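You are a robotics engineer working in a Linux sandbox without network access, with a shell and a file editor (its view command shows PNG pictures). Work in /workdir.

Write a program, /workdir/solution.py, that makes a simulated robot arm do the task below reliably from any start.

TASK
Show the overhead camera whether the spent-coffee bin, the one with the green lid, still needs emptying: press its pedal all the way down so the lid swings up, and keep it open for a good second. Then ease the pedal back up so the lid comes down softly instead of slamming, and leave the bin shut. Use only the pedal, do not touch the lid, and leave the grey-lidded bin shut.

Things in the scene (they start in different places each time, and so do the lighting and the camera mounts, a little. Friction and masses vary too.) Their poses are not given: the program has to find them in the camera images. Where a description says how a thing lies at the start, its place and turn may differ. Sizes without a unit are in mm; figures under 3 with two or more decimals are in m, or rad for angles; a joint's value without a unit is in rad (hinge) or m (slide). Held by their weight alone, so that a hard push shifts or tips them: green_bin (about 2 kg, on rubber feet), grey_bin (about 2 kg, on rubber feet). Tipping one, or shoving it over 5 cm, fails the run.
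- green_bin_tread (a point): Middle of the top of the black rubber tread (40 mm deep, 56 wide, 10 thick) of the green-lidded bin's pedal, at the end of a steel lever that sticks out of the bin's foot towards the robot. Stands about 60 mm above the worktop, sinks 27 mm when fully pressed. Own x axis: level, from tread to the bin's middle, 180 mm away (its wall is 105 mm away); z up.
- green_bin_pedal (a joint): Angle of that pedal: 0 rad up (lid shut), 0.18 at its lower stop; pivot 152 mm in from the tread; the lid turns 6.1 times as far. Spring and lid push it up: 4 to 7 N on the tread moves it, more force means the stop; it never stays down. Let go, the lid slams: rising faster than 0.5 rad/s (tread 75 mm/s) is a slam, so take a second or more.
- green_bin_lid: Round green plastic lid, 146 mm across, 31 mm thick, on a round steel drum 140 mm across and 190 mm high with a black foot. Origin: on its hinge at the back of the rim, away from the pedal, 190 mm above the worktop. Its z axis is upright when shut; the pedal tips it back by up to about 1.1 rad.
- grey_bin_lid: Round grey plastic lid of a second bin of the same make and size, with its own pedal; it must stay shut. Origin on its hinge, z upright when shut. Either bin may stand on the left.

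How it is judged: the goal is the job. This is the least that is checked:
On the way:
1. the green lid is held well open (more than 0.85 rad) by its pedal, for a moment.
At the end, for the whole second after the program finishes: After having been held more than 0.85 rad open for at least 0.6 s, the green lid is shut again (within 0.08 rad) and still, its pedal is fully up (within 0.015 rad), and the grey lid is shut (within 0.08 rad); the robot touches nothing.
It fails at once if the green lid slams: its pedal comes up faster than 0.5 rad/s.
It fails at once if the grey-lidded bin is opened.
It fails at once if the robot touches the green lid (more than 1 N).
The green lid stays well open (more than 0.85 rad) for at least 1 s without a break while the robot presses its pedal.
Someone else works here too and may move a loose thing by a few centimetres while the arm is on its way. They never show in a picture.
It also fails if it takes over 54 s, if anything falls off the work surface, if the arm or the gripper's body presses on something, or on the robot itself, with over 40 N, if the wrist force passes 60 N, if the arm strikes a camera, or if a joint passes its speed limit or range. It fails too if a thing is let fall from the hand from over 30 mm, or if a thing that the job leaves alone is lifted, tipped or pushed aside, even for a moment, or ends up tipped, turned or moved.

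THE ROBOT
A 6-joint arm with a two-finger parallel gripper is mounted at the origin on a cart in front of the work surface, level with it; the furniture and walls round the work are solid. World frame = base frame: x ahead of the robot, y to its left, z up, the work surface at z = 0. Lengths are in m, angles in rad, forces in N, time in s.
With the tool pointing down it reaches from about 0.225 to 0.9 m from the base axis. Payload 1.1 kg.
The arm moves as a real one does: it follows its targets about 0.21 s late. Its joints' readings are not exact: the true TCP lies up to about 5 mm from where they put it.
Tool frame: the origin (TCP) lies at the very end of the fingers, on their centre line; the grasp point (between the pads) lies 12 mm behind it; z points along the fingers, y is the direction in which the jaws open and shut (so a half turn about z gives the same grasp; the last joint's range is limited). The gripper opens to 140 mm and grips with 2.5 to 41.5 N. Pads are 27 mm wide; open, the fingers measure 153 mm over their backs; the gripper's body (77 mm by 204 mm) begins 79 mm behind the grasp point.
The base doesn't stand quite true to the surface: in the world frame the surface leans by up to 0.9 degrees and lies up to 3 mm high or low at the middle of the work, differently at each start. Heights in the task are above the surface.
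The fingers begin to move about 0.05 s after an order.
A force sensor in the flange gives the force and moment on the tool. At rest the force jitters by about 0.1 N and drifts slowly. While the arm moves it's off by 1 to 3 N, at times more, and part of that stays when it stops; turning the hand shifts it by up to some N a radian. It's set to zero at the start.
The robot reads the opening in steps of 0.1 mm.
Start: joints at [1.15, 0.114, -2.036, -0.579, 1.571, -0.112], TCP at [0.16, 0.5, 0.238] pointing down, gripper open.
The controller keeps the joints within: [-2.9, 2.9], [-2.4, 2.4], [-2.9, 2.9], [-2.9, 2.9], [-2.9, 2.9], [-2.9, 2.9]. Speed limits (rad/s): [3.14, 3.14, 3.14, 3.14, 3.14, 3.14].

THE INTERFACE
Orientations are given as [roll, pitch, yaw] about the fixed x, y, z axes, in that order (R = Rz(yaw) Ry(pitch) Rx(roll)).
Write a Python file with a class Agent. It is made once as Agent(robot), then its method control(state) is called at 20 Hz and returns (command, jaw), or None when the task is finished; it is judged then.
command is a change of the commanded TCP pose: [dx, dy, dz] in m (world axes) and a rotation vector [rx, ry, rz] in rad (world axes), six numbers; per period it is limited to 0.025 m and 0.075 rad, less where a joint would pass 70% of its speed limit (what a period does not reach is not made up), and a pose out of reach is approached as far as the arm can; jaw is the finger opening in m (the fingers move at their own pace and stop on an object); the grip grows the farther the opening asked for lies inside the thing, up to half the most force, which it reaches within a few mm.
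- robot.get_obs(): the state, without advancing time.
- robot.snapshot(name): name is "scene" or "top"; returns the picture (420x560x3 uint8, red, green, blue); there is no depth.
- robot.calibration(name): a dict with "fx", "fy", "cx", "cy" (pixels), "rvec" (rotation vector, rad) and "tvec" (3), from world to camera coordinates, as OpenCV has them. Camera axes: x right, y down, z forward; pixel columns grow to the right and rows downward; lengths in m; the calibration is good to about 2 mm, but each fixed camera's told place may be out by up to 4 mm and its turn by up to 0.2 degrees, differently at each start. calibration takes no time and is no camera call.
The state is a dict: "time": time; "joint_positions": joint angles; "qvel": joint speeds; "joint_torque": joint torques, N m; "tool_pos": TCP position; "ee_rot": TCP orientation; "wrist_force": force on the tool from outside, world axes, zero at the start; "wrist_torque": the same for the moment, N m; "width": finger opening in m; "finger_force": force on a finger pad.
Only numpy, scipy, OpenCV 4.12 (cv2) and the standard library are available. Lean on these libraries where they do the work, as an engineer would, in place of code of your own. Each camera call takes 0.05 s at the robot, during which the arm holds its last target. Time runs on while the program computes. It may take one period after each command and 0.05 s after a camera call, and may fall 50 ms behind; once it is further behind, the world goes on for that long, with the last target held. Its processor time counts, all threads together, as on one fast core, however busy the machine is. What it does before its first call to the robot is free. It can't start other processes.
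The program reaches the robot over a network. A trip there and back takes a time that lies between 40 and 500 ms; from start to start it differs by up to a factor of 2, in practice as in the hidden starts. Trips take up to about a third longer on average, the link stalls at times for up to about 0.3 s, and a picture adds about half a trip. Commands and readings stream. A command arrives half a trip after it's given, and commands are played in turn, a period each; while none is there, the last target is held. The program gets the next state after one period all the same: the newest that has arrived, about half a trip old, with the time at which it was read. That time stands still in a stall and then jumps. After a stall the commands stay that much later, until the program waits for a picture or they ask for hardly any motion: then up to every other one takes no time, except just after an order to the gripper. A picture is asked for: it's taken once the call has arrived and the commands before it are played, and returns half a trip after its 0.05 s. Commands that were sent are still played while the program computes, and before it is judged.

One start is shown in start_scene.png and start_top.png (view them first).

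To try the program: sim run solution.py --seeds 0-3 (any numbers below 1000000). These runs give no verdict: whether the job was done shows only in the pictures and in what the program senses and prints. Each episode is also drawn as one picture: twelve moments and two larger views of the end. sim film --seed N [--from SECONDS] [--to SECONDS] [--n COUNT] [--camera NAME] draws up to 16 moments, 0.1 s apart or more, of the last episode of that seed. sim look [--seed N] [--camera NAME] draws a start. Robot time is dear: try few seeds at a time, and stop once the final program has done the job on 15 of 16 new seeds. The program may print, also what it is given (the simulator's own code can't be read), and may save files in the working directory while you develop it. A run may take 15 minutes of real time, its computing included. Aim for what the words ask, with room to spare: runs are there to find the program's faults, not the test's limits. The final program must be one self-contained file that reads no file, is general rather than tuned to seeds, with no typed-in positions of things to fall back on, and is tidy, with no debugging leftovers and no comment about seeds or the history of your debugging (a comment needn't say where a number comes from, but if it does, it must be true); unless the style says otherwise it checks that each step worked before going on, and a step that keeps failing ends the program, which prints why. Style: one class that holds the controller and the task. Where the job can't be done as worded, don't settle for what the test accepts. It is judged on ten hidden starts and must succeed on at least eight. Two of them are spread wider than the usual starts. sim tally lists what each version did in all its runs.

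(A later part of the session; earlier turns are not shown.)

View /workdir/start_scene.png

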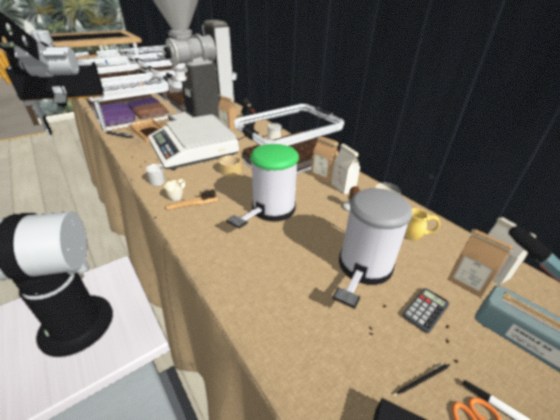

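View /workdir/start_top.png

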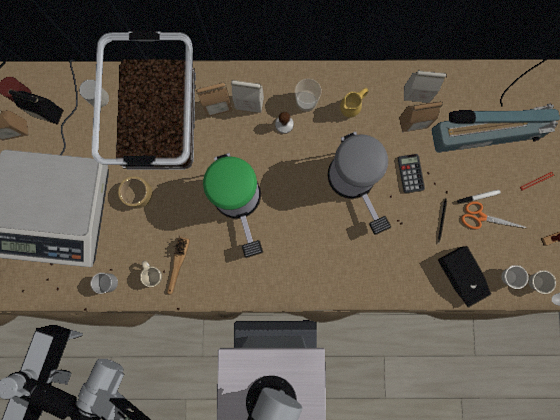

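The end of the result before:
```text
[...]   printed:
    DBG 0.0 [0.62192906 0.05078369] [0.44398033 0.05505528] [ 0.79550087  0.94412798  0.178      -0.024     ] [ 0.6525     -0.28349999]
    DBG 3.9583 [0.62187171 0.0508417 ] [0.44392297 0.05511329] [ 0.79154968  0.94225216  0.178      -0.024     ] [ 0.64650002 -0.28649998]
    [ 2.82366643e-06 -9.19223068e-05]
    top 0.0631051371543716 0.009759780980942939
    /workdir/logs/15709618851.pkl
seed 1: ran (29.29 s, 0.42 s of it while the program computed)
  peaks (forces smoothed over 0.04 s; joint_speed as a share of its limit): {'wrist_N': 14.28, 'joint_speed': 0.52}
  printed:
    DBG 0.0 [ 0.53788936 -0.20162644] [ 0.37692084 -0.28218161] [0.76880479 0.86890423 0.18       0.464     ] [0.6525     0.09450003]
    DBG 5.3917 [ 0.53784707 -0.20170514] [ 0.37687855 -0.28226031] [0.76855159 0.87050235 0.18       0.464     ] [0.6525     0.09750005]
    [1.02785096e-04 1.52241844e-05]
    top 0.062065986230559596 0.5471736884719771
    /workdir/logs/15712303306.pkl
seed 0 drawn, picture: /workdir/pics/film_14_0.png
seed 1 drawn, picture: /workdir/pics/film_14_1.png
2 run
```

```bash
cd /workdir; cat > pl.py <<'E'
import pickle,sys,numpy as np
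np.set_printoptions(precision=2,suppress=True,linewidth=200,threshold=100000)
L=pickle.load(open(sys.argv[1],'rb'))['log']; L=L[L[:,3]<0.085]
print(np.c_[L[:,0],L[:,3]*1e3,L[:,6]*1e3,(L[:,4:6]-L[:,1:3])*1e3,L[:,7:10]][::int(sys.argv[2])])
E
python pl.py logs/15709618851.pkl 3;python pl.py logs/15712303306.pkl 5
```

View /workdir/pics/film_14_1.png

```text
[[ 6.38 84.82 90.53  0.07  0.18  6.95 -7.4  -0.48]
 [ 6.53 78.09 90.42  0.14  0.17  6.79 -7.67 -0.18]
 [ 6.68 75.   88.93  1.13  0.17  7.3  -7.32  0.2 ]
 [ 6.83 75.   83.94  0.95  0.17  7.22 -7.62  0.03]
 [ 6.98 75.   78.09  0.14  0.18  6.68 -7.5   0.09]
 [ 7.13 75.   76.07  0.06  0.18  6.57 -7.41  0.17]
 [ 7.28 75.   75.82  0.22  0.18  7.11 -7.29  0.13]
 [ 7.43 75.   75.7   0.19  0.18  7.02 -7.56  0.05]
 [ 7.58 74.65 75.6   0.14  0.18  7.32 -7.47  0.01]
 [ 7.72 73.6  75.54  0.11  0.18  7.45 -7.33 -0.04]
 [ 7.87 72.55 75.5   0.12  0.18  7.33 -7.39  0.02]
 [ 8.03 71.5  74.87  0.11  0.18  7.21 -7.59 -0.01]
 [ 8.18 70.45 73.89  0.07  0.18  7.27 -7.44  0.17]
 [ 8.33 69.4  72.87  0.08  0.18  7.01 -8.15  0.64]
 [ 8.48 68.35 71.84  0.08  0.18  7.   -7.82  0.54]
 [ 8.63 67.3  70.84  0.09  0.17  6.98 -7.96 -0.12]
 [ 8.77 66.25 69.92  0.09  0.18  7.26 -7.65 -0.  ]
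 [ 8.93 65.2  68.76  0.08  0.18  6.54 -7.61  0.2 ]
 [ 9.08 64.15 67.71  0.09  0.18  6.25 -8.1   0.29]
 [ 9.23 63.1  66.66  0.09  0.18  6.59 -7.83  0.27]
 [ 9.38 62.05 65.61  0.08  0.17  7.21 -7.5   0.17]
 [ 9.53 61.   64.57  0.09  0.18  7.32 -7.92 -0.18]
 [ 9.68 59.95 63.55  0.1   0.18  6.75 -8.23  0.86]
 [ 9.82 58.9  62.9   0.14  0.18  4.44 -8.1   5.09]
 [ 9.98 57.85 61.8  -0.02  0.19  3.48 -8.1   5.87]
 [10.12 56.8  60.8  -0.16  0.2   3.8  -7.56  5.88]
 [10.28 55.75 59.53 -0.34  0.2   3.48 -7.7   5.73]
 [10.43 54.7  58.4  -0.49  0.21  3.2  -7.42  5.73]
 [10.57 53.65 57.33 -0.62  0.22  2.61 -7.17  5.95]
 [10.72 52.6  56.27 -0.75  0.23  2.71 -7.2   6.43]
 [10.88 51.55 55.08 -0.9   0.24  2.19 -6.97  6.16]
 [11.03 50.5  53.9  -1.03  0.24  2.26 -7.08  5.63]
 [11.18 49.45 52.78 -1.15  0.26  1.79 -7.01  5.13]
 [11.32 48.4  51.8  -1.24  0.26  1.27 -7.3   5.22]
 [11.48 47.35 50.56 -1.35  0.27  1.41 -6.88  4.91]
 [11.62 46.3  49.59 -1.44  0.29  1.28 -6.79  5.46]
 [11.78 45.25 48.42 -1.55  0.31  1.65 -6.91  5.66]
 [11.93 44.2  47.33 -1.64  0.32  1.67 -6.94  5.68]
 [12.07 43.7  46.34 -1.68  0.32  1.51 -7.12  5.51]
 [12.23 43.47 45.17 -1.71  0.32  1.02 -6.6   5.9 ]
 [12.35 43.25 44.36 -1.72  0.32  0.89 -6.3   5.89]
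 [12.53 43.02 43.56 -1.73  0.32  1.07 -6.2   5.82]
 [12.68 42.8  43.25 -1.74  0.33  1.04 -6.45  5.62]
 [12.82 42.57 43.   -1.74  0.33  1.32 -6.27  5.66]
 [12.97 42.35 42.77 -1.75  0.32  1.31 -6.5   5.72]
 [13.13 42.12 42.53 -1.76  0.33  1.21 -6.44  5.98]
 [13.28 41.9  42.3  -1.76  0.33  1.14 -6.84  5.68]
 [13.43 41.67 42.08 -1.77  0.33  0.92 -6.59  5.77]
 [13.57 41.45 41.87 -1.78  0.34  0.62 -6.53  5.66]
 [13.72 41.22 41.63 -1.77  0.33  0.69 -6.82  5.58]
 [13.87 41.   41.41 -1.78  0.34  0.88 -6.65  5.76]
 [14.03 40.77 41.16 -1.77  0.33  0.79 -6.32  5.72]
 [14.18 40.55 40.93 -1.78  0.33  0.92 -6.47  5.72]
 [14.33 40.32 40.7  -1.78  0.33  0.81 -6.47  5.6 ]
 [14.48 40.1  40.48 -1.78  0.34  0.81 -6.59  5.61]
 [14.63 39.87 40.26 -1.78  0.34  0.82 -6.9   5.38]
 [14.78 39.65 40.05 -1.78  0.34  1.04 -6.61  5.31]
 [14.92 39.42 39.83 -1.78  0.34  1.14 -6.85  5.2 ]
 [15.08 39.2  39.58 -1.79  0.34  0.82 -6.51  5.4 ]
 [15.22 38.97 39.36 -1.79  0.35  0.83 -6.73  5.65]
 [15.38 38.75 39.13 -1.78  0.34  0.79 -7.    5.22]
 [15.53 38.52 38.9  -1.79  0.35  0.81 -6.98  5.17]
 [15.68 38.3  38.68 -1.79  0.34  1.49 -6.8   5.14]
 [15.83 38.07 38.47 -1.79  0.35  1.21 -6.62  5.16]
 [15.98 37.85 38.24 -1.79  0.34  1.24 -6.32  4.98]
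 [16.13 37.62 38.03 -1.78  0.35  1.01 -6.46  5.07]
 [16.27 37.4  37.81 -1.78  0.35  1.19 -6.46  5.2 ]
 [16.4  37.17 37.62 -1.78  0.36  0.8  -6.59  5.07]
 [16.58 36.95 37.34 -1.78  0.35  1.25 -6.35  5.04]
 [16.73 36.72 37.12 -1.77  0.36  1.18 -6.17  5.03]
 [16.88 36.5  36.9  -1.77  0.35  1.4  -6.29  4.82]
 [17.02 36.27 36.68 -1.75  0.35  1.3  -6.64  4.91]
 [17.18 36.05 36.44 -1.76  0.35  1.23 -6.51  5.04]
 [17.32 35.82 36.3  -1.75  0.36  0.69 -6.65  6.2 ]
 [17.48 35.6  36.16 -1.75  0.36 -0.13 -6.56  7.32]
 [17.63 35.37 36.   -1.74  0.36 -0.89 -6.73  8.17]
 [17.75 35.3  35.89 -1.74  0.37 -1.61 -6.77  9.18]
 [17.93 35.3  35.71 -1.74  0.37 -2.13 -6.62 10.33]
 [18.08 35.3  35.57 -1.75  0.38 -2.23 -6.67 11.1 ]
 [18.23 35.3  35.53 -1.75  0.37 -2.45 -6.87 11.46]
 [18.38 35.3  35.52 -1.75  0.37 -2.58 -6.59 11.5 ]
 [18.52 35.3  35.51 -1.76  0.37 -2.47 -6.76 11.6 ]
 [18.67 35.3  35.52 -1.75  0.37 -2.62 -6.73 11.46]
 [19.43 35.3  35.51 -1.76  0.37 -2.43 -6.67 11.48]
 [19.55 35.3  35.51 -1.76  0.37 -2.51 -6.8  11.26]
 [19.72 35.3  35.51 -1.76  0.37 -2.5  -6.69 11.66]
 [19.88 35.3  35.51 -1.76  0.37 -2.56 -6.76 11.54]
 [20.02 35.3  35.51 -1.76  0.37 -2.4  -6.64 11.41]
 [20.17 35.3  35.51 -1.76  0.37 -2.5  -6.67 11.55]
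 [20.32 37.1  35.51 -1.76  0.37 -2.32 -6.64 11.47]
 [20.48 38.9  35.51 -1.76  0.37 -2.32 -6.7  11.52]
 [20.61 40.7  35.59 -1.74  0.37 -2.36 -6.66 10.99]
 [20.77 42.5  36.59 -1.86  0.36  3.48 -6.51  4.04]
 [20.93 44.3  38.3  -1.81  0.35  1.5  -6.76  3.64]
 [21.07 46.1  40.24 -1.78  0.35  1.44 -6.86  4.43]
 [21.22 47.9  41.95 -1.76  0.35  1.56 -7.    5.19]
 [21.37 49.7  43.78 -1.74  0.34  0.87 -6.7   5.3 ]
 [21.52 51.5  45.7  -1.69  0.34  0.98 -6.37  4.56]
 [21.68 53.3  47.54 -1.58  0.33  1.72 -6.99  3.81]
 [21.82 55.1  49.42 -1.4   0.3   2.6  -6.91  4.36]
 [21.97 56.9  51.22 -1.21  0.28  1.52 -6.87  4.64]
 [22.12 58.7  53.25 -1.01  0.26  2.03 -7.38  4.61]
 [22.15 60.5  53.57 -0.97  0.25  1.98 -7.11  4.33]
 [22.41 62.3  56.86 -0.58  0.22  2.76 -7.07  4.73]
 [22.57 64.1  58.18 -0.42  0.21  2.88 -7.22  4.79]
 [22.73 65.9  59.62 -0.23  0.2   3.29 -7.77  4.14]
 [22.88 67.7  61.46  0.03  0.18  3.86 -6.74  4.49]
 [23.02 69.5  63.26  0.25  0.16  5.3  -7.77  1.96]
 [23.18 71.3  64.97  0.29  0.17  6.57 -7.65 -0.81]
 [23.32 83.4  66.83  0.18  0.17  6.82 -7.38 -0.6 ]]
[[  7.86  84.82  90.78   0.31   0.67  -4.65  -1.19   0.3 ]
 [  8.12  75.37  90.31   0.61   0.43  -4.41  -0.94   0.65]
 [  8.38  75.    82.32   0.77   0.28  -4.51  -0.76   0.83]
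 [  8.61  75.    76.52   0.29   0.75  -4.48  -0.53   0.28]
 [  8.88  75.    76.02   0.42   0.62  -4.59  -0.77   0.6 ]
 [  9.12  75.    75.84   0.37   0.68  -4.52  -0.87   0.48]
 [  9.38  73.25  75.77   0.34   0.7   -4.61  -1.12   0.59]
 [  9.62  71.5   75.26   0.35   0.68  -4.42  -0.78   0.89]
 [  9.88  69.75  73.74   0.32   0.7   -4.75  -0.72   0.63]
 [ 10.13  68.    71.98   0.31   0.69  -4.39  -1.02   0.6 ]
 [ 10.38  66.25  70.24   0.32   0.69  -4.05  -1.04   0.48]
 [ 10.61  64.5   68.67   0.32   0.69  -3.73  -0.66   0.13]
 [ 10.88  62.75  66.75   0.32   0.68  -3.54  -0.9    0.42]
 [ 11.08  61.    65.35   0.32   0.69  -4.19  -0.53   0.62]
 [ 11.38  59.25  63.3    0.32   0.69  -3.66  -0.86   0.31]
 [ 11.61  57.5   61.91   0.39   0.55  -6.22   0.05   4.37]
 [ 11.85  55.75  60.38   0.22   0.43  -7.79  -0.32   6.27]
 [ 12.08  54.    58.7    0.     0.34  -8.08  -0.76   6.1 ]
 [ 12.38  52.25  56.54  -0.23   0.26  -9.19  -1.08   6.4 ]
 [ 12.62  50.5   54.86  -0.42   0.19  -9.79  -0.93   7.25]
 [ 12.88  48.75  52.99  -0.47   0.13 -10.01  -1.23   6.71]
 [ 13.12  47.    51.31  -0.48   0.08  -9.98  -1.38   6.8 ]
 [ 13.37  45.25  49.61  -0.51   0.06  -9.64  -1.47   6.81]
 [ 13.62  43.5   47.78  -0.56   0.03  -9.41  -1.76   6.13]
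 [ 13.87  42.57  46.08  -0.58   0.02  -9.93  -1.56   5.63]
 [ 14.12  42.2   44.31  -0.66  -0.01 -10.61  -2.05   6.19]
 [ 14.37  41.82  43.56  -0.59  -0.02 -10.52  -1.77   6.14]
 [ 14.59  41.45  43.19  -0.6   -0.02 -10.5   -1.69   6.08]
 [ 14.88  41.07  42.76  -0.6   -0.02 -10.56  -1.78   6.18]
 [ 15.12  40.7   42.4   -0.61  -0.03 -11.06  -2.12   6.29]
 [ 15.38  40.32  41.99  -0.62  -0.03 -10.68  -2.4    6.2 ]
 [ 15.62  39.95  41.64  -0.58  -0.03 -10.53  -2.15   5.79]
 [ 15.86  39.57  41.28  -0.58  -0.03 -10.94  -1.99   5.86]
 [ 16.12  39.2   40.89  -0.6   -0.02 -11.02  -2.34   5.87]
 [ 16.37  38.82  40.52  -0.59  -0.03 -11.1   -2.49   6.05]
 [ 16.61  38.45  40.15  -0.6   -0.03 -11.09  -2.39   6.09]
 [ 16.88  38.07  39.75  -0.6   -0.03 -11.19  -2.51   6.05]
 [ 17.12  37.7   39.36  -0.62  -0.03 -11.22  -2.31   6.22]
 [ 17.34  37.32  39.03  -0.61  -0.03 -11.12  -2.53   5.71]
 [ 17.62  36.95  38.61  -0.62  -0.03 -11.09  -2.31   6.06]
 [ 17.86  36.57  38.25  -0.62  -0.03 -10.7   -2.07   6.07]
 [ 18.12  36.2   37.85  -0.62  -0.02 -10.69  -2.42   5.99]
 [ 18.37  35.82  37.47  -0.63  -0.02 -10.7   -2.64   6.23]
 [ 18.61  35.45  37.13  -0.57  -0.03 -10.36  -2.07   5.8 ]
 [ 18.86  35.07  36.74  -0.58  -0.02 -10.13  -2.54   5.89]
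 [ 19.12  34.7   36.35  -0.58  -0.02 -10.3   -2.91   5.53]
 [ 19.38  34.32  35.97  -0.57  -0.02  -9.8   -2.8    5.63]
 [ 19.62  33.95  35.59  -0.57  -0.02  -9.88  -2.93   5.51]
 [ 19.87  33.57  35.22  -0.58  -0.02  -9.85  -2.86   5.28]
 [ 20.12  33.2   34.83  -0.59  -0.01 -10.    -2.66   5.26]
 [ 20.35  32.82  34.55  -0.57  -0.03 -10.52  -2.52   6.35]
 [ 20.63  32.45  34.3   -0.55  -0.07 -11.51  -2.19   8.53]
 [ 20.88  32.37  34.09  -0.54  -0.11 -12.62  -2.1   10.04]
 [ 21.12  32.37  33.86  -0.54  -0.16 -13.11  -1.79  11.32]
 [ 21.38  32.37  33.83  -0.54  -0.17 -13.14  -1.86  11.42]
 [ 21.62  32.37  33.83  -0.54  -0.17 -13.17  -1.8   11.37]
 [ 22.58  32.37  33.83  -0.54  -0.17 -13.19  -1.86  11.53]
 [ 22.83  32.37  33.82  -0.54  -0.18 -13.11  -1.8   11.54]
 [ 23.08  32.37  33.83  -0.53  -0.17 -13.03  -1.64  11.55]
 [ 23.33  32.97  33.82  -0.55  -0.17 -13.14  -1.66  11.77]
 [ 23.58  35.97  33.82  -0.53  -0.17 -13.24  -1.56  11.53]
 [ 23.83  38.97  34.37  -0.59  -0.06 -10.2   -2.84   7.9 ]
 [ 24.07  41.97  36.75  -0.64   0.09  -9.01  -4.06   4.44]
 [ 24.32  44.97  39.71  -0.6    0.06  -8.95  -3.91   5.12]
 [ 24.58  47.97  42.96  -0.51   0.07  -8.41  -3.01   4.91]
 [ 24.83  50.97  45.98  -0.36   0.14  -7.89  -2.66   4.81]
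 [ 25.08  53.98  49.04  -0.11   0.22  -6.33  -1.87   5.08]
 [ 25.33  56.98  52.11   0.16   0.31  -5.94  -1.24   5.07]
 [ 25.58  59.98  55.19   0.46   0.43  -4.93  -0.58   4.72]
 [ 25.83  62.98  58.23   0.79   0.56  -3.72   0.12   4.98]
 [ 26.08  65.98  61.36   1.08   0.73  -1.29  -0.06   4.09]
 [ 26.32  68.98  63.18  -0.29   1.37  -3.57  -0.7   -0.47]
 [ 26.58  82.51  66.5   -0.26   1.34  -4.15  -0.9   -0.58]]
```

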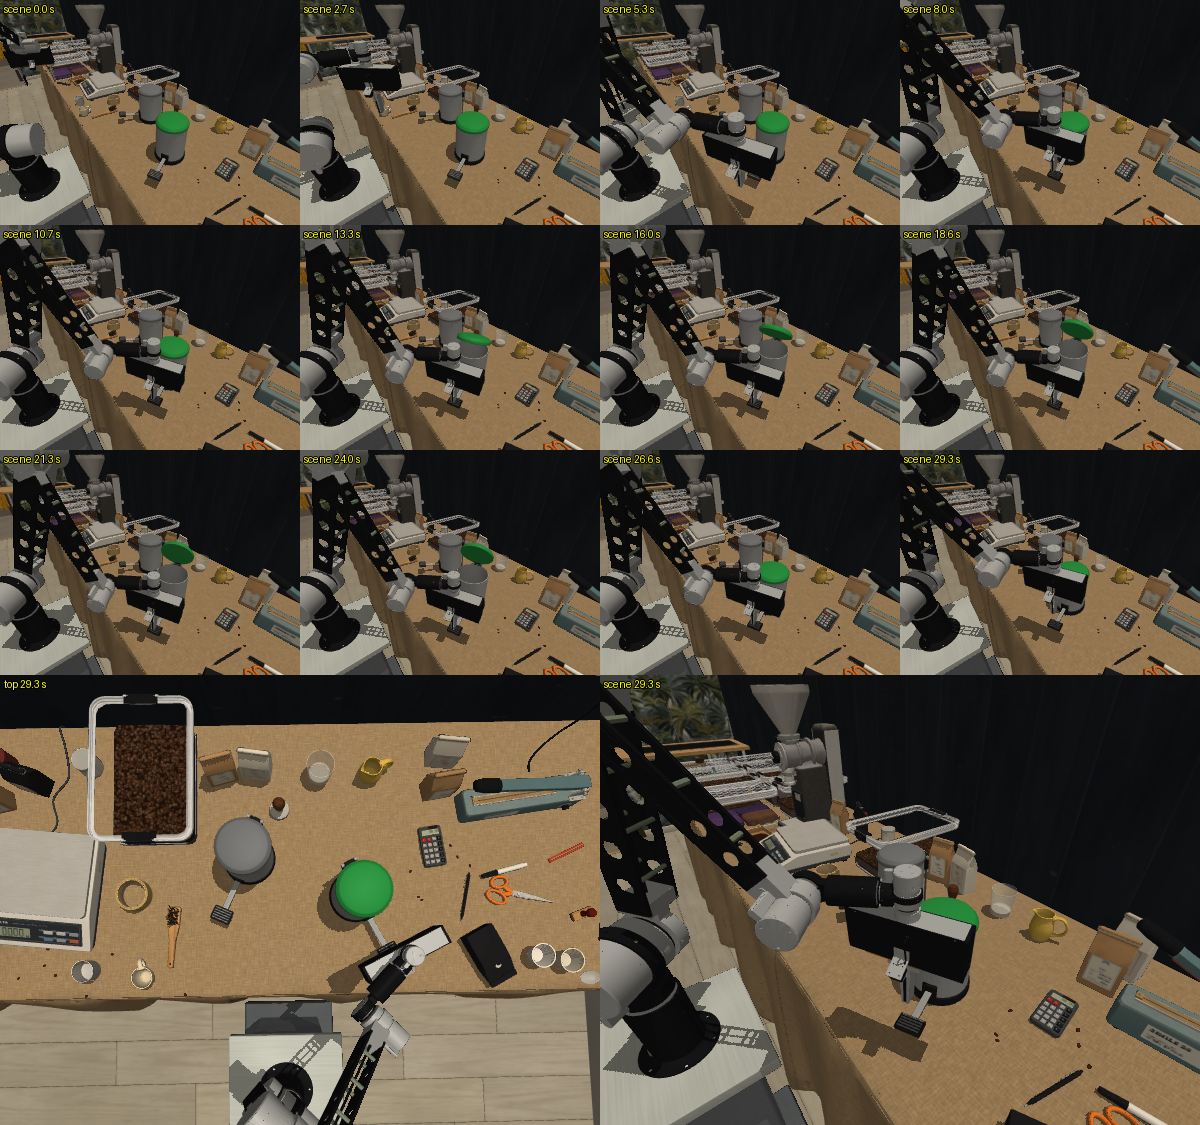

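```bash
cd /workdir; cat > solution.py <<'E'
"""Open the green-lidded pedal bin for the overhead camera, then let it shut softly."""
from collections import deque

import cv2
import numpy as np
from scipy.optimize import least_squares
from scipy.spatial.transform import Rotation

PERIOD = 0.05
UP = np.array([0.0, 0.0, 1.0])

# Bin and gripper geometry (m).
LID_RADIUS = 0.073
LID_PROFILE = ((0.073, 0.0), (0.073, 0.012), (0.055, 0.025), (0.010, 0.031))  # radius, height
LID_EDGE_Z = 0.200
HINGE_Z = 0.190
TREAD_Z = 0.060
TREAD_HALF = np.array([0.020, 0.028])
TREAD_TO_BIN = 0.180
TREAD_TO_PIVOT = 0.152
TREAD_OVER_PIVOT = 0.027
HAND_HALF = np.array([0.039, 0.102])

# Plan views: the overhead picture resampled on a level plane (m).
VIEW_ORIGIN = np.array([0.15, -0.60])
VIEW_SHAPE = (400, 600)
CELL = 0.002

# Approach (m).
TRAVEL_Z = 0.26
LOOK_Z = 0.13
LOOK_BACK = 0.12
HOVER_Z = 0.082
MIN_REACH = 0.25
MOVED = 0.005

# Pressing (m, m/s, N). Little more force than the stop takes would tip the bin,
# so the end of the stroke is crept through.
HEIGHT_ERROR = 0.018
PRESS_SPEED = 0.008
CREEP_SPEED = 0.0009
RELEASE_SPEED = 0.012
FREE_STROKE = 0.022
MAX_STROKE = 0.034
TOUCH_FORCE = 2.5
STOP_RISE = 1.5
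MAX_FORCE = 10.0

# Lid angles (rad) and times (s).
WELL_OPEN = 0.95
ARM_LAG = 0.21
CONFIRM_TIME = 0.6
SHOW_TIME = 1.5
LAST_ATTEMPT = 25.0
LAST_PRESS = 44.0
ATTEMPTS = 3


class Agent:
    """The task is a generator that yields one motion command per control period.

    A step that does not work raises RuntimeError with the reason.
    """

    def __init__(self, robot):
        cv2.setNumThreads(1)
        self.robot = robot
        cam = robot.calibration("top")
        intrinsics = np.array([[cam["fx"], 0, cam["cx"]], [0, cam["fy"], cam["cy"]], [0, 0, 1]])
        rotation = Rotation.from_rotvec(np.ravel(cam["rvec"])).as_matrix()
        self.projection = intrinsics @ np.column_stack([rotation, np.ravel(cam["tvec"])])

        self.state = None
        self.fresh = False                  # False while the link stalls
        self.forces = deque(maxlen=40)      # recent upward wrist forces
        self.target = self.attitude = None  # commanded TCP pose
        self.centre = self.tread = None     # green bin's middle and tread (x, y)
        self.lever = None                   # unit vector from tread to bin
        self.yaw = None                     # hand's yaw for pressing
        self.task = self.run()

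    def control(self, state):
        self.fresh = self.state is None or state["time"] > self.state["time"]
        self.state = state
        if self.fresh:
            self.forces.append(state["wrist_force"][2])
        command = next(self.task, None)
        return None if command is None else (command, 0.0)

    # ---- Task ----

    def run(self):
        self.target = start = np.array(self.state["tool_pos"])
        self.attitude = Rotation.from_euler("xyz", self.state["ee_rot"])
        for attempt in range(1, ATTEMPTS + 1):
            try:
                yield from self.approach()
                angle = yield from self.work_pedal()
                yield from self.check_shut()
                print(f"Done: held the green lid {angle:.2f} rad open, then shut it.")
                return
            except RuntimeError as reason:
                print(f"Attempt {attempt} failed: {reason}.")
            if attempt == ATTEMPTS or self.state["time"] > LAST_ATTEMPT:
                break
            yield from self.move([*self.target[:2], TRAVEL_Z])
            yield from self.move([*start[:2], TRAVEL_Z], speed=0.4)
        print("Giving up: no attempts or time left.")

    def approach(self):
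        """Bring the shut fingers over the tread, following the bin if someone moves it."""
        self.locate()
        yield from self.move([*self.look_spot(), TRAVEL_Z], self.yaw, speed=0.3)
        for _ in range(ATTEMPTS):
            yield from self.move([*self.look_spot(), LOOK_Z])
            yield from self.settle()
            self.locate()
            yield from self.move([*self.tread, HOVER_Z], self.yaw, speed=0.12)
            yield from self.settle()
            if self.lid_in_place(MOVED):
                return
        raise RuntimeError("the green bin does not stay in place")

    def work_pedal(self):
        """Press, hold and release; returns the lid's angle. Even a failure releases gently."""
        yield from self.wait(0.3)
        unloaded = self.force(5)
        top = TREAD_Z + HEIGHT_ERROR
        try:
            top = yield from self.touch_tread(unloaded)
            yield from self.press_to_stop(top, unloaded)
            angle = self.lid_angle(self.robot.snapshot("top"))
            if angle < WELL_OPEN:
                raise RuntimeError(f"the lid opened only {angle:.2f} rad")
            yield from self.wait(SHOW_TIME)
        except RuntimeError:
            yield from self.release(top)
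            raise
        yield from self.release(top)
        return angle

    def touch_tread(self, unloaded):
        """Lower the fingers until they rest on the tread; returns the height of first touch."""
        top = self.target[2]
        while self.target[2] > TREAD_Z - HEIGHT_ERROR:
            if self.force(1) - unloaded < TOUCH_FORCE:
                top = self.state["tool_pos"][2]
            else:
                yield from self.wait(CONFIRM_TIME)
                if self.force(4) - unloaded > TOUCH_FORCE:
                    if not self.lid_in_place(2 * MOVED):
                        raise RuntimeError("the bin moved under the fingers")
                    return top
            yield self.step(-UP * PRESS_SPEED * PERIOD * self.fresh)
        raise RuntimeError("the fingers did not meet the tread")

    def press_to_stop(self, top, unloaded):
        """Press until the force rises, and stays, above what it takes to move the pedal."""
        limit = unloaded + MAX_FORCE
        while top - self.target[2] < MAX_STROKE:
            if self.state["time"] > LAST_PRESS:
                raise RuntimeError("time ran out while pressing")
            creeping = top - self.target[2] > FREE_STROKE
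            threshold = min(np.median(self.forces) + STOP_RISE, limit) if creeping else limit
            speed = CREEP_SPEED if creeping else PRESS_SPEED
            if self.force(2) > threshold:
                yield self.pedal_step(top, speed * ARM_LAG)  # take back what the arm has yet to do
                yield from self.wait(CONFIRM_TIME)
                if self.force(4) > threshold:
                    return
            yield self.pedal_step(top, -speed * PERIOD * self.fresh)
        raise RuntimeError("the pedal's stop was not felt")

    def release(self, top):
        """Let the pedal rise slowly until the fingers are clear of it."""
        while self.target[2] < top + 0.010:
            yield self.pedal_step(top, RELEASE_SPEED * PERIOD)

    def check_shut(self):
        yield from self.move([*self.target[:2], LOOK_Z], speed=0.08)
        yield from self.settle()
        if not self.lid_in_place(MOVED):
            raise RuntimeError("the green lid is not seen shut in its place")

    def look_spot(self):
        """A place behind the tread where the hand does not hide it from the overhead camera."""
        spot = self.tread - LOOK_BACK * self.lever
        return spot * max(1.0, MIN_REACH / np.linalg.norm(spot))

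    def hand_yaw(self, grey_centre):
        """Hold the wide gripper body across the lever, turned if needed to clear the grey bin."""
        turns = np.linspace(-0.6, 0.6, 25)
        yaws = np.arctan2(self.lever[1], self.lever[0]) + turns
        to_hand = Rotation.from_rotvec(np.outer(-yaws, UP))
        clearance = np.full(len(yaws), 0.05)
        for obstacle in (self.centre, grey_centre):
            if obstacle is not None:
                local = to_hand.apply([*(obstacle - self.tread), 0])[:, :2]
                outside = np.maximum(np.abs(local) - HAND_HALF, 0)
                clearance = np.minimum(clearance, np.linalg.norm(outside, axis=1) - LID_RADIUS)
        return yaws[np.argmax(clearance - 0.005 * np.abs(turns))]

    # ---- Vision ----

    def locate(self):
        """Find the green bin and its tread. A hidden tread is kept if the bin has not moved."""
        for _ in range(ATTEMPTS):
            picture = self.robot.snapshot("top")
            centre = self.find_green_lid(picture)
            if centre is None:
                continue
            tread = self.find_tread(picture, centre)
            if tread is not None:
                self.centre, self.tread = centre, tread
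                self.lever = (centre - tread) / np.linalg.norm(centre - tread)
                self.yaw = self.hand_yaw(self.find_grey_lid(picture))
                return
            if self.centre is not None and np.linalg.norm(centre - self.centre) < MOVED:
                return
        raise RuntimeError("cannot see the green bin with its lid shut and its pedal")

    def lid_in_place(self, tolerance):
        """Whether the green lid shows as a level disc where the bin was last located."""
        centre = self.find_green_lid(self.robot.snapshot("top"))
        return centre is not None and np.linalg.norm(centre - self.centre) < tolerance

    def plan_view(self, picture, height):
        """Resample the overhead picture on a level plane: rows are x, columns are y."""
        cell_to_world = np.array([[0, CELL, VIEW_ORIGIN[0]], [CELL, 0, VIEW_ORIGIN[1]],
                                  [0, 0, height], [0, 0, 1]])
        return cv2.warpPerspective(picture, self.projection @ cell_to_world, VIEW_SHAPE[::-1],
                                   flags=cv2.INTER_LINEAR | cv2.WARP_INVERSE_MAP)

    @staticmethod
    def green_mask(image):
        return cv2.inRange(cv2.cvtColor(image, cv2.COLOR_RGB2HSV), (45, 90, 25), (85, 255, 255))

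    @staticmethod
    def greyness(view):
        """1 for colourless cells, 0 for cells as brown as the worktop."""
        red, green, blue = cv2.split(cv2.GaussianBlur(view.astype(np.float32), (0, 0), 1.0))
        warmth = (np.maximum(red, green) - blue) / (red + green + blue + 30)
        return np.clip(1 - warmth / np.median(warmth), 0, 1)

    def find_green_lid(self, picture):
        """Centre (x, y) of the green lid, or None unless it shows as a level disc."""
        mask = self.green_mask(self.plan_view(picture, LID_EDGE_Z))
        contours, _ = cv2.findContours(mask, cv2.RETR_EXTERNAL, cv2.CHAIN_APPROX_NONE)
        for contour in sorted(contours, key=cv2.contourArea, reverse=True):
            if cv2.contourArea(contour) * CELL**2 < 0.6 * np.pi * LID_RADIUS**2:
                break
            edge = VIEW_ORIGIN + CELL * contour[:, 0, ::-1]
            fit = least_squares(lambda c: np.linalg.norm(edge - c, axis=1) - LID_RADIUS,
                                edge.mean(axis=0), loss="cauchy", f_scale=CELL)
            if np.mean(np.abs(fit.fun) < 2 * CELL) > 0.6:
                return fit.x
        return None

    def find_grey_lid(self, picture):
        """Centre (x, y) of the clearest lid-sized circle that is grey inside, or None."""
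        view = self.plan_view(picture, LID_EDGE_Z)
        grey = self.greyness(view)
        radius = round(LID_RADIUS / CELL)
        circles = cv2.HoughCircles(cv2.GaussianBlur(view[..., 2], (0, 0), 1.0), cv2.HOUGH_GRADIENT,
                                   dp=1.5, minDist=radius, param1=40, param2=20,
                                   minRadius=radius - 3, maxRadius=radius + 3)
        if circles is None:
            return None
        rows, cols = np.indices(VIEW_SHAPE, sparse=True)
        for col, row, _ in circles[0]:
            if np.percentile(grey[np.hypot(rows - row, cols - col) < radius - 3], 5) > 0.4:
                return VIEW_ORIGIN + CELL * np.array([row, col])
        return None

    def find_tread(self, picture, centre):
        """Middle (x, y) of the tread of the bin at centre, or None.

        A template of a black rectangle on a colourless lever is swept round the bin.
        """
        view = self.plan_view(picture, TREAD_Z)
        grey = self.greyness(view)
        red = view[..., 0].astype(np.float32)
        black = grey * np.clip(2 * (1 - red / np.median(red)), 0, 1)

        along, across = np.mgrid[-0.029:0.071:CELL, -0.037:0.038:CELL].reshape(2, -1)
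        tread = (np.abs(along) < TREAD_HALF[0]) & (np.abs(across) < TREAD_HALF[1])
        lever = (along > 0.024) & (np.abs(across) < 0.008)
        beside = (along > 0.024) & (np.abs(across) > 0.014)
        border = (along < 0.030) & ~tread & ~lever

        heading, slack = np.mgrid[-1.6:1.6:0.008, -0.008:0.009:CELL].reshape(2, -1, 1)
        reach = TREAD_TO_BIN + slack
        cos, sin = np.cos(heading), np.sin(heading)
        x, y = centre - VIEW_ORIGIN
        rows = np.float32((x + (along - reach) * cos - across * sin) / CELL)
        cols = np.float32((y + (along - reach) * sin + across * cos) / CELL)

        def contrast(image, inside, outside):
            weights = np.float32(inside / inside.sum() - outside / outside.sum())
            return (cv2.remap(image, cols, rows, cv2.INTER_LINEAR) * weights).sum(axis=1)

        tread_score, lever_score = contrast(black, tread, border), contrast(grey, lever, beside)
        best = np.argmax(tread_score + 0.5 * lever_score)
        if tread_score[best] < 0.3 or lever_score[best] < 0.3:
            return None
        return centre - reach[best] * np.append(cos[best], sin[best])

    def lid_angle(self, picture):
        """The hinge angle at which the lid's outline best matches the green in the picture."""
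        inward = np.append(self.lever, 0)
        hinge = np.append(self.centre, HINGE_Z) + LID_RADIUS * inward
        shut = np.array([[radius * np.cos(a), radius * np.sin(a), height]
                         for radius, height in LID_PROFILE
                         for a in np.linspace(0, 2 * np.pi, 36)]) - LID_RADIUS * inward
        green = cv2.medianBlur(self.green_mask(picture), 3)

        def mismatch(angle):
            points = hinge + Rotation.from_rotvec(angle * np.cross(UP, inward)).apply(shut)
            pixels = cv2.perspectiveTransform(points[None], self.projection)
            outline = cv2.convexHull(np.round(pixels).astype(np.int32))
            return cv2.countNonZero(cv2.fillConvexPoly(np.zeros_like(green), outline, 255) ^ green)

        angle = min(np.arange(0, 1.4, 0.02), key=mismatch)
        if mismatch(angle) >= cv2.countNonZero(green):
            raise RuntimeError("cannot see the open lid")
        return angle

    # ---- Motion ----

    def force(self, samples):
        """Upward wrist force, averaged over the latest readings."""
        return np.mean(list(self.forces)[-samples:])

    def step(self, shift=(0, 0, 0), turn=(0, 0, 0)):
        """One period's command; keeps track of the commanded pose."""
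        self.target = self.target + shift
        self.attitude = Rotation.from_rotvec(turn) * self.attitude
        return np.concatenate([shift, turn]).astype(float)

    def pedal_step(self, top, rise):
        """A step along the arc of a tread whose unpressed height is top."""
        depth = top - self.target[2]
        slope = (TREAD_OVER_PIVOT - depth) / TREAD_TO_PIVOT
        return self.step(rise * np.append(slope * self.lever, 1))

    def wait(self, seconds):
        end = self.state["time"] + seconds
        while self.state["time"] < end:
            yield self.step()

    def move(self, position, yaw=None, speed=0.15):
        """Move smoothly, in an arc about the base; with a yaw, the tool ends pointing down."""
        first, last = (np.array([np.hypot(x, y), np.arctan2(y, x), z])
                       for x, y, z in (self.target, position))
        turn = np.zeros(3)
        if yaw is not None:
            turn = (Rotation.from_euler("xyz", [np.pi, 0, yaw]) * self.attitude.inv()).as_rotvec()
        swing = max(np.linalg.norm(turn), abs(last[1] - first[1]))
        duration = max(np.linalg.norm(position - self.target) / speed, swing / 0.8, 0.5)
        progress = 0.5 - 0.5 * np.cos(np.linspace(0, np.pi, round(duration / PERIOD) + 1))
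        for done, share in zip(progress[1:], np.diff(progress)):
            radius, bearing, z = first + done * (last - first)
            point = np.array([radius * np.cos(bearing), radius * np.sin(bearing), z])
            yield self.step(point - self.target, share * turn)

    def settle(self):
        """Wait until the readings show the arm at rest on its target."""
        end = self.state["time"] + 3.0
        while (np.linalg.norm(self.state["tool_pos"] - self.target) > 0.004
               or np.abs(self.state["qvel"]).max() > 0.02):
            if self.state["time"] > end:
                raise RuntimeError("the arm did not reach its target")
            yield self.step()
E
cat > an.py <<'E'
import pickle,glob,sys,cv2,numpy as np
from solution import *
np.set_printoptions(precision=3,suppress=True,linewidth=200)
T=[]
for f in sys.argv[1:]:
    d=pickle.load(open(f,'rb')); L=d['log']
    class R:
        def calibration(s,n): return d['cal'][n]
    a=Agent(R()); P=[p for n,p in d['pics'] if n=='top']
    C=[a.find_green_lid(p) for p in P]
    sh=[None if c is None else round(float(np.linalg.norm(c-C[0]))*1e3,1) for c in C]
    low=L[L[:,6]<0.08]; f0=np.median(low[:8,9]); fz=low[:,9]-f0; on=low[fz>2.5]
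    u=on[np.unique(on[:,0],return_index=True)[1]]; v=np.diff(u[:,6])/np.diff(u[:,0])
    zmin=on[:,6].min(); hold=on[on[:,6]<zmin+.004]; st=on[on[:,6]<zmin+.0003]
    g=a.find_grey_lid(P[0])
    print(f[-9:-4],'tread',a.find_tread(P[0],C[0]),'grey',g,'lidshift',sh,'top %.1f stroke %.1f Fpk %.1f Fhold %.1f Fside %.1f vup %.0f open %.1fs stop %.1fs'%(on[0,6]*1e3,(on[0,6]-zmin)*1e3,fz.max(),np.median(st[:,9])-f0,np.linalg.norm(on[:,7:9]-np.median(low[:8,7:9],0),axis=1).max(),v.max()*1e3,np.ptp(hold[:,0]),np.ptp(st[:,0])))
    T.append(cv2.resize(P[-2 if C[-1] is not None else -1][100:320,150:430],None,fx=1.6,fy=1.6,interpolation=cv2.INTER_CUBIC))
while len(T)%4: T.append(T[0]*0)
cv2.imwrite('m.png',np.vstack([np.hstack(T[i:i+4]) for i in range(0,len(T),4)])[...,::-1])
E
rm logs/*; cat solution.py logtail.py > dev.py; sim run dev.py --seeds 8-11; python an.py logs/*
```

View /workdir/m.png

```text
seed 8: ran (34.2 s, 0.51 s of it while the program computed)
  peaks (forces smoothed over 0.04 s; joint_speed as a share of its limit): {'wrist_N': 7.65, 'joint_speed': 0.35}; upsets: ['green_bin was moved 16 mm at 5.9 s']
  printed:
    Done: held the green lid 1.16 rad open, then shut it.
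    /workdir/logs/15950733667.pkl
seed 9: ran (29.71 s, 0.55 s of it while the program computed)
  peaks (forces smoothed over 0.04 s; joint_speed as a share of its limit): {'wrist_N': 1.66, 'joint_speed': 0.36}
  printed:
    Attempt 1 failed: the arm did not reach its target.
    Attempt 2 failed: the arm did not reach its target.
    Attempt 3 failed: the arm did not reach its target.
    Giving up: no attempts or time left.
    /workdir/logs/15940975729.pkl
seed 10: ran (28.57 s, 0.49 s of it while the program computed)
  peaks (forces smoothed over 0.04 s; joint_speed as a share of its limit): {'wrist_N': 10.86, 'joint_speed': 0.31}
  printed:
    Done: held the green lid 1.16 rad open, then shut it.
    /workdir/logs/15945094093.pkl
seed 11: ran (31.89 s, 0.44 s of it while the program computed)
  peaks (forces smoothed over 0.04 s; joint_speed as a share of its limit): {'wrist_N': 9.12, 'joint_speed': 0.26}
  printed:
    Done: held the green lid 1.14 rad open, then shut it.
    /workdir/logs/15947654949.pkl
seed 8 drawn, picture: /workdir/pics/film_18_8.png
seed 9 drawn, picture: /workdir/pics/film_18_9.png
seed 10 drawn, picture: /workdir/pics/film_18_10.png
seed 11 drawn, picture: /workdir/pics/film_18_11.png
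4 run
numpy/_core/fromnumeric.py:3860: RuntimeWarning: Mean of empty slice.
  return _methods._mean(a, axis=axis, dtype=dtype,
numpy/_core/_methods.py:144: RuntimeWarning: invalid value encountered in scalar divide
  ret = ret.dtype.type(ret / rcount)
Traceback (most recent call last):
  File "/workdir/an.py", line 14, in <module>
    zmin=on[:,6].min(); hold=on[on[:,6]<zmin+.004]; st=on[on[:,6]<zmin+.0003]
ValueError: zero-size array to reduction operation minimum which has no identity
```

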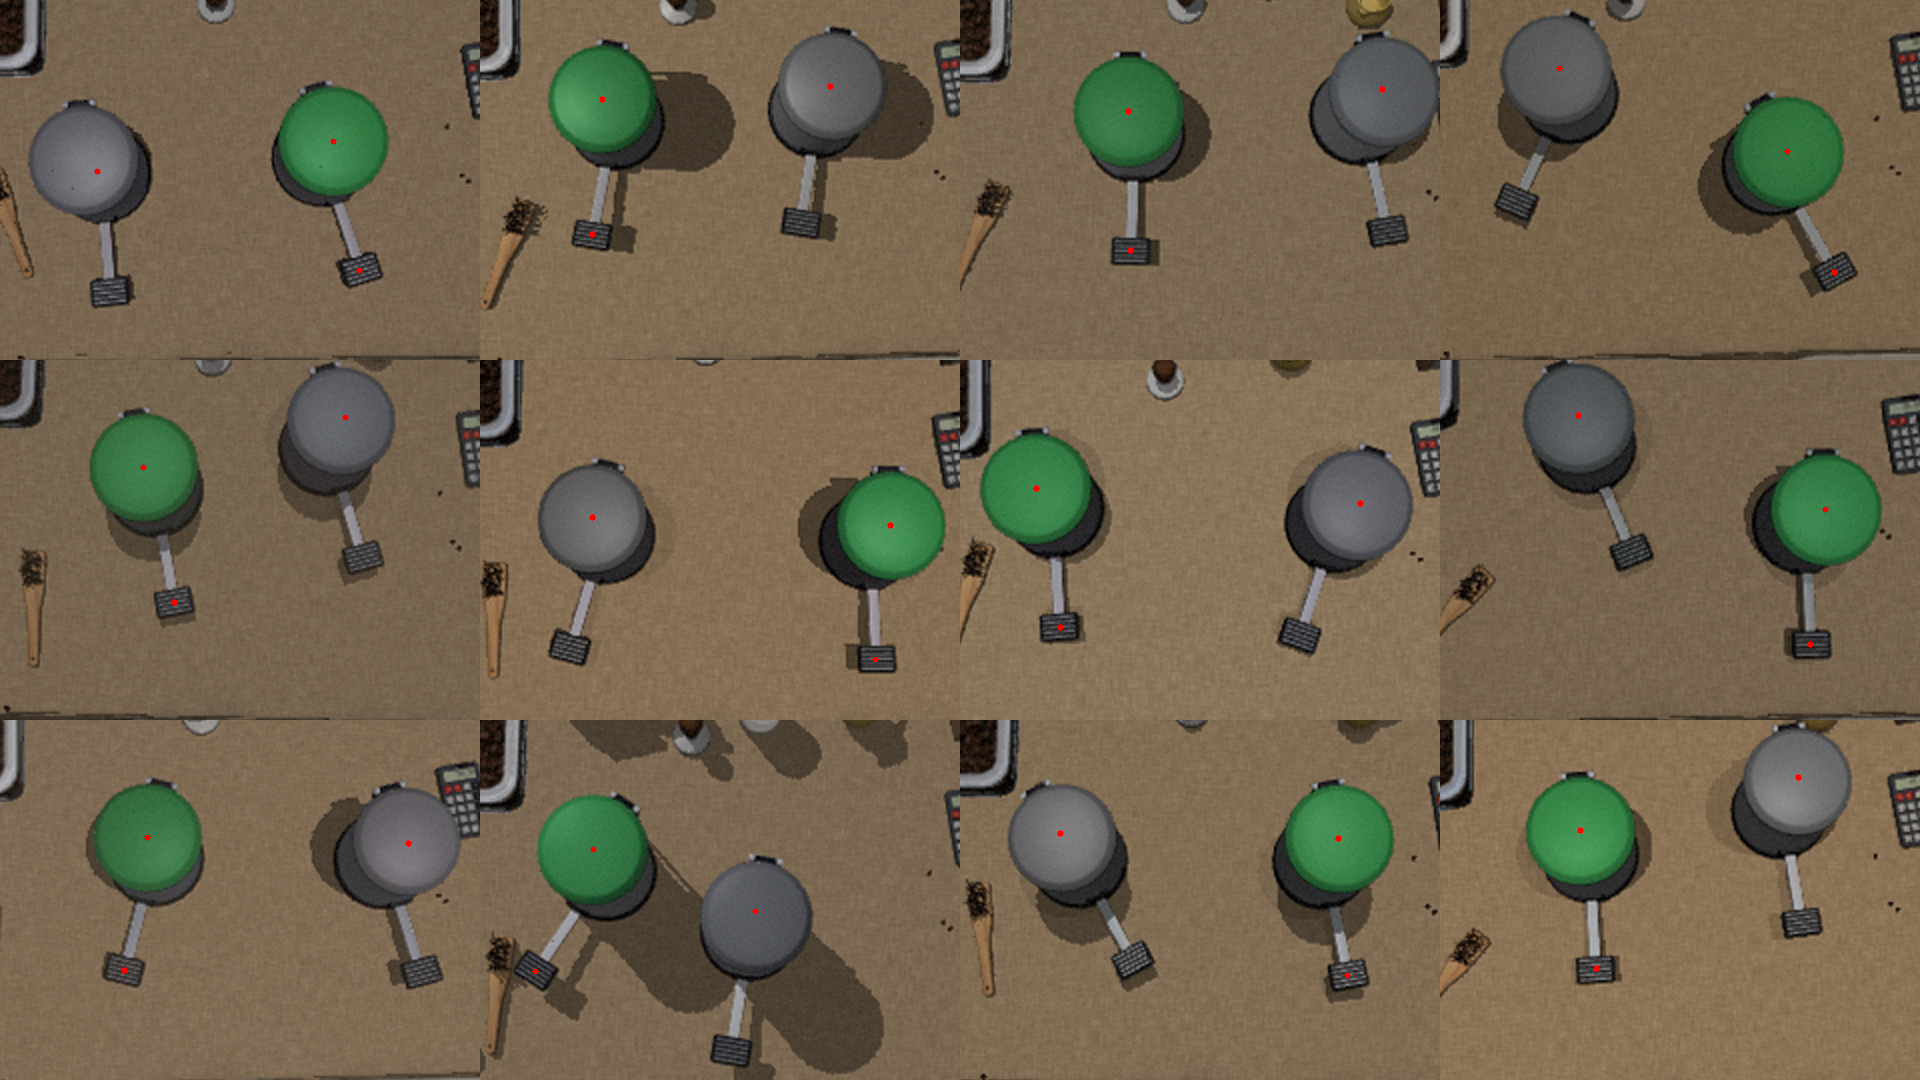

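```bash
cd /workdir; python - <<'E'
import pickle,numpy as np
np.set_printoptions(precision=1,suppress=True,linewidth=200,threshold=100000)
L=pickle.load(open('logs/15940975729.pkl','rb'))['log']
print(np.c_[L[:,0],L[:,1:7]*1e3,L[:,7:10]][:400:6])
E
python an.py logs/15950733667.pkl logs/15945094093.pkl logs/15947654949.pkl
```

View /workdir/pics/film_18_9.png

```text
[[   0.   160.1  499.1  237.7  159.2  499.5  237.7    0.     0.     0. ]
 [   0.8  199.   480.   238.7  159.2  499.4  237.7   -0.    -0.1    0. ]
 [   1.1  282.9  423.1  240.9  168.1  496.3  238.8   -1.2   -0.3   -0.1]
 [   1.4  378.8  316.2  244.1  217.2  471.   240.2    0.1   -0.3   -1.1]
 [   1.7  445.2  165.7  247.9  316.2  394.5  243.1   -1.1   -1.3    0.5]
 [   2.   456.     2.7  251.8  404.1  274.9  246.6    1.2   -1.6   -0.3]
 [   2.3  417.7 -134.5  255.4  447.2  139.6  249.9   -0.7   -0.6   -0.2]
 [   2.6  361.3 -224.8  258.1  440.7  -15.7  253.9   -0.2   -2.2   -0.6]
 [   2.9  320.  -268.7  259.7  397.5 -130.   256.9   -0.6   -0.9    0.6]
 [   3.2  311.3 -276.4  255.6  342.  -208.6  259.4   -2.7   -2.9   -0.6]
 [   3.5  311.3 -276.4  201.   309.6 -240.9  260.4   -3.3   -2.7    0.3]
 [   3.8  311.3 -276.4  139.7  304.8 -245.4  243.2   -2.5   -3.    -0.1]
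 [   4.1  311.3 -276.4  130.   304.7 -246.   182.8   -3.2   -3.6   -1.4]
 [   4.4  311.3 -276.4  130.   303.4 -244.7  137.2   -2.8   -2.1   -0.7]
 [   4.7  311.3 -276.4  130.   303.9 -245.6  131.1   -2.8   -3.1    0.2]
 [   5.   311.3 -276.4  130.   303.8 -245.5  130.3   -2.7   -2.7    0.1]
 [   5.3  311.3 -276.4  130.   303.7 -245.5  130.    -3.    -2.7    0.3]
 [   5.6  311.3 -276.4  130.   303.7 -245.4  130.    -2.9   -2.7    0.3]
 [   5.9  311.3 -276.4  130.   303.7 -245.4  130.    -3.    -2.7    0.2]
 [   6.2  311.3 -276.4  130.   303.7 -245.4  130.    -3.    -2.7    0.1]
 [   6.5  311.3 -276.4  130.   303.7 -245.4  130.    -2.9   -2.7    0.2]
 [   6.8  311.3 -276.4  130.   303.7 -245.4  130.    -2.8   -2.8    0.2]
 [   7.1  311.3 -276.4  134.4  303.7 -245.4  130.    -2.8   -2.8    0.1]
 [   7.4  311.3 -276.4  189.   303.7 -245.4  130.    -3.1   -2.6    0.2]
 [   7.7  311.3 -276.4  250.3  302.8 -244.5  145.8   -2.9   -2.4   -1. ]
 [   8.   316.8 -271.5  260.   304.1 -245.9  200.5   -2.7   -1.9   -0.5]
 [   8.3  357.2 -229.7  260.   304.2 -246.   252.3   -2.8   -3.1    0. ]
 [   8.6  416.8 -136.4  260.   317.  -233.1  259.2   -4.1   -3.1   -0.1]
 [   8.9  456.7    9.5  260.   365.7 -177.1  259.4   -1.6   -2.8   -0.7]
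 [   9.2  440.7  182.5  260.   420.2  -78.4  259.5   -2.6   -3.2   -0.7]
 [   9.5  364.1  337.2  260.   449.1   76.4  259.4   -3.1   -3.8   -1.6]
 [   9.8  261.7  439.9  260.   421.8  218.3  259.3   -1.8   -3.8    0.1]
 [  10.1  182.4  488.6  260.   346.9  342.9  259.3   -3.3   -3.    -0.1]
 [  10.4  160.1  499.1  260.   249.5  430.4  259.4   -1.9   -1.7   -1. ]
 [  11.3  199.   480.   260.   165.6  477.3  260.    -2.9   -3.    -0.3]
 [  11.6  282.9  423.1  260.   177.3  472.8  260.1   -4.4   -3.1   -1.2]
 [  11.9  378.8  316.2  260.   235.4  440.6  260.    -3.8   -1.7   -0.4]
 [  12.1  445.2  165.7  260.   292.1  398.9  260.    -3.8   -0.2   -2. ]
 [  12.5  456.     2.7  260.   398.8  271.7  259.9   -3.7   -2.    -1.1]
 [  12.8  417.6 -134.5  260.   441.7  169.2  260.1   -1.9   -3.7   -2. ]
 [  13.1  361.2 -224.8  260.   452.9   -3.1  260.4   -3.2   -3.6    0.3]
 [  13.4  319.9 -268.6  260.   415.7 -128.2  260.5   -3.4   -2.9   -0.5]
 [  13.7  311.2 -276.4  255.6  364.6 -211.   260.5   -2.6   -2.9   -0.3]
 [  14.   311.2 -276.4  201.   319.6 -259.8  260.5   -3.7   -2.8    0.1]
 [  14.3  311.2 -276.4  139.7  310.8 -267.7  253.2   -2.8   -2.9    0.1]
 [  14.6  311.2 -276.4  130.   310.5 -268.7  203.2   -2.5   -3.1    0.3]
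 [  14.9  311.2 -276.4  130.   309.2 -267.5  140.1   -2.5   -2.8   -0.7]
 [  15.2  311.2 -276.4  130.   309.6 -268.2  131.3   -2.8   -2.4    0.1]
 [  15.5  311.2 -276.4  130.   309.4 -268.3  130.4   -2.6   -2.6   -0.1]
 [  15.8  311.2 -276.4  130.   309.3 -268.2  130.1   -2.3   -2.5    0. ]
 [  16.1  311.2 -276.4  130.   309.3 -268.1  130.    -2.6   -2.5    0. ]
 [  16.4  311.2 -276.4  130.   309.3 -268.2  130.    -2.7   -2.7   -0.1]
 [  16.7  311.2 -276.4  130.   309.3 -268.2  130.    -2.6   -2.7   -0.2]
 [  17.   311.2 -276.4  130.   309.3 -268.2  130.    -2.7   -2.6   -0.1]
 [  17.3  311.2 -276.4  130.   309.3 -268.1  130.    -2.5   -2.7   -0.2]
 [  17.6  311.2 -276.4  134.4  309.3 -268.2  130.    -2.5   -2.7    0. ]
 [  17.9  311.2 -276.4  189.   309.3 -268.2  130.    -2.7   -2.7   -0. ]
 [  18.2  311.2 -276.4  250.3  308.6 -267.3  149.6   -3.2   -2.3   -1.2]
 [  18.5  316.8 -271.5  260.   309.7 -268.7  204.9   -3.2   -2.4   -0.4]
 [  18.8  357.2 -229.7  260.   309.7 -268.6  253.1   -2.9   -3.    -0.2]
 [  19.1  416.7 -136.4  260.   322.6 -255.9  259.3   -3.5   -3.4   -0.1]
 [  19.4  456.7    9.5  260.   368.2 -204.   259.5   -3.4   -3.3    0.2]
 [  19.7  440.7  182.5  260.   427.3  -97.2  259.6   -2.8   -3.    -0.4]
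 [  20.   364.1  337.1  260.   454.7   45.8  259.5   -1.    -3.4   -0.7]
 [  20.3  261.7  439.8  260.   433.1  180.5  259.4   -2.1   -2.5   -0.8]
 [  20.6  182.4  488.6  260.   355.3  317.   259.4   -0.8   -2.1   -1.5]
 [  20.9  160.1  499.1  260.   273.   394.8  259.4   -2.5   -1.5   -0.2]]
33667 tread [0.442 0.058] grey [ 0.686 -0.226] lidshift [0.0, 0.0, 15.8, 15.8, 15.8, 19.3, None, 15.9] top 60.1 stroke 27.9 Fpk 8.5 Fhold 8.2 Fside 5.0 vup 14 open 7.4s stop 2.9s
94093 tread [0.431 0.094] grey [ 0.587 -0.304] lidshift [0.0, 0.1, 0.0, 2.8, None, 0.1] top 63.3 stroke 27.9 Fpk 7.7 Fhold 7.5 Fside 8.2 vup 14 open 7.2s stop 2.7s
54949 tread [0.445 0.209] grey [ 0.518 -0.098] lidshift [0.0, 0.1, 0.0, 2.1, None, 0.1] top 56.1 stroke 29.0 Fpk 7.0 Fhold 6.8 Fside 5.8 vup 14 open 7.4s stop 2.8s
```

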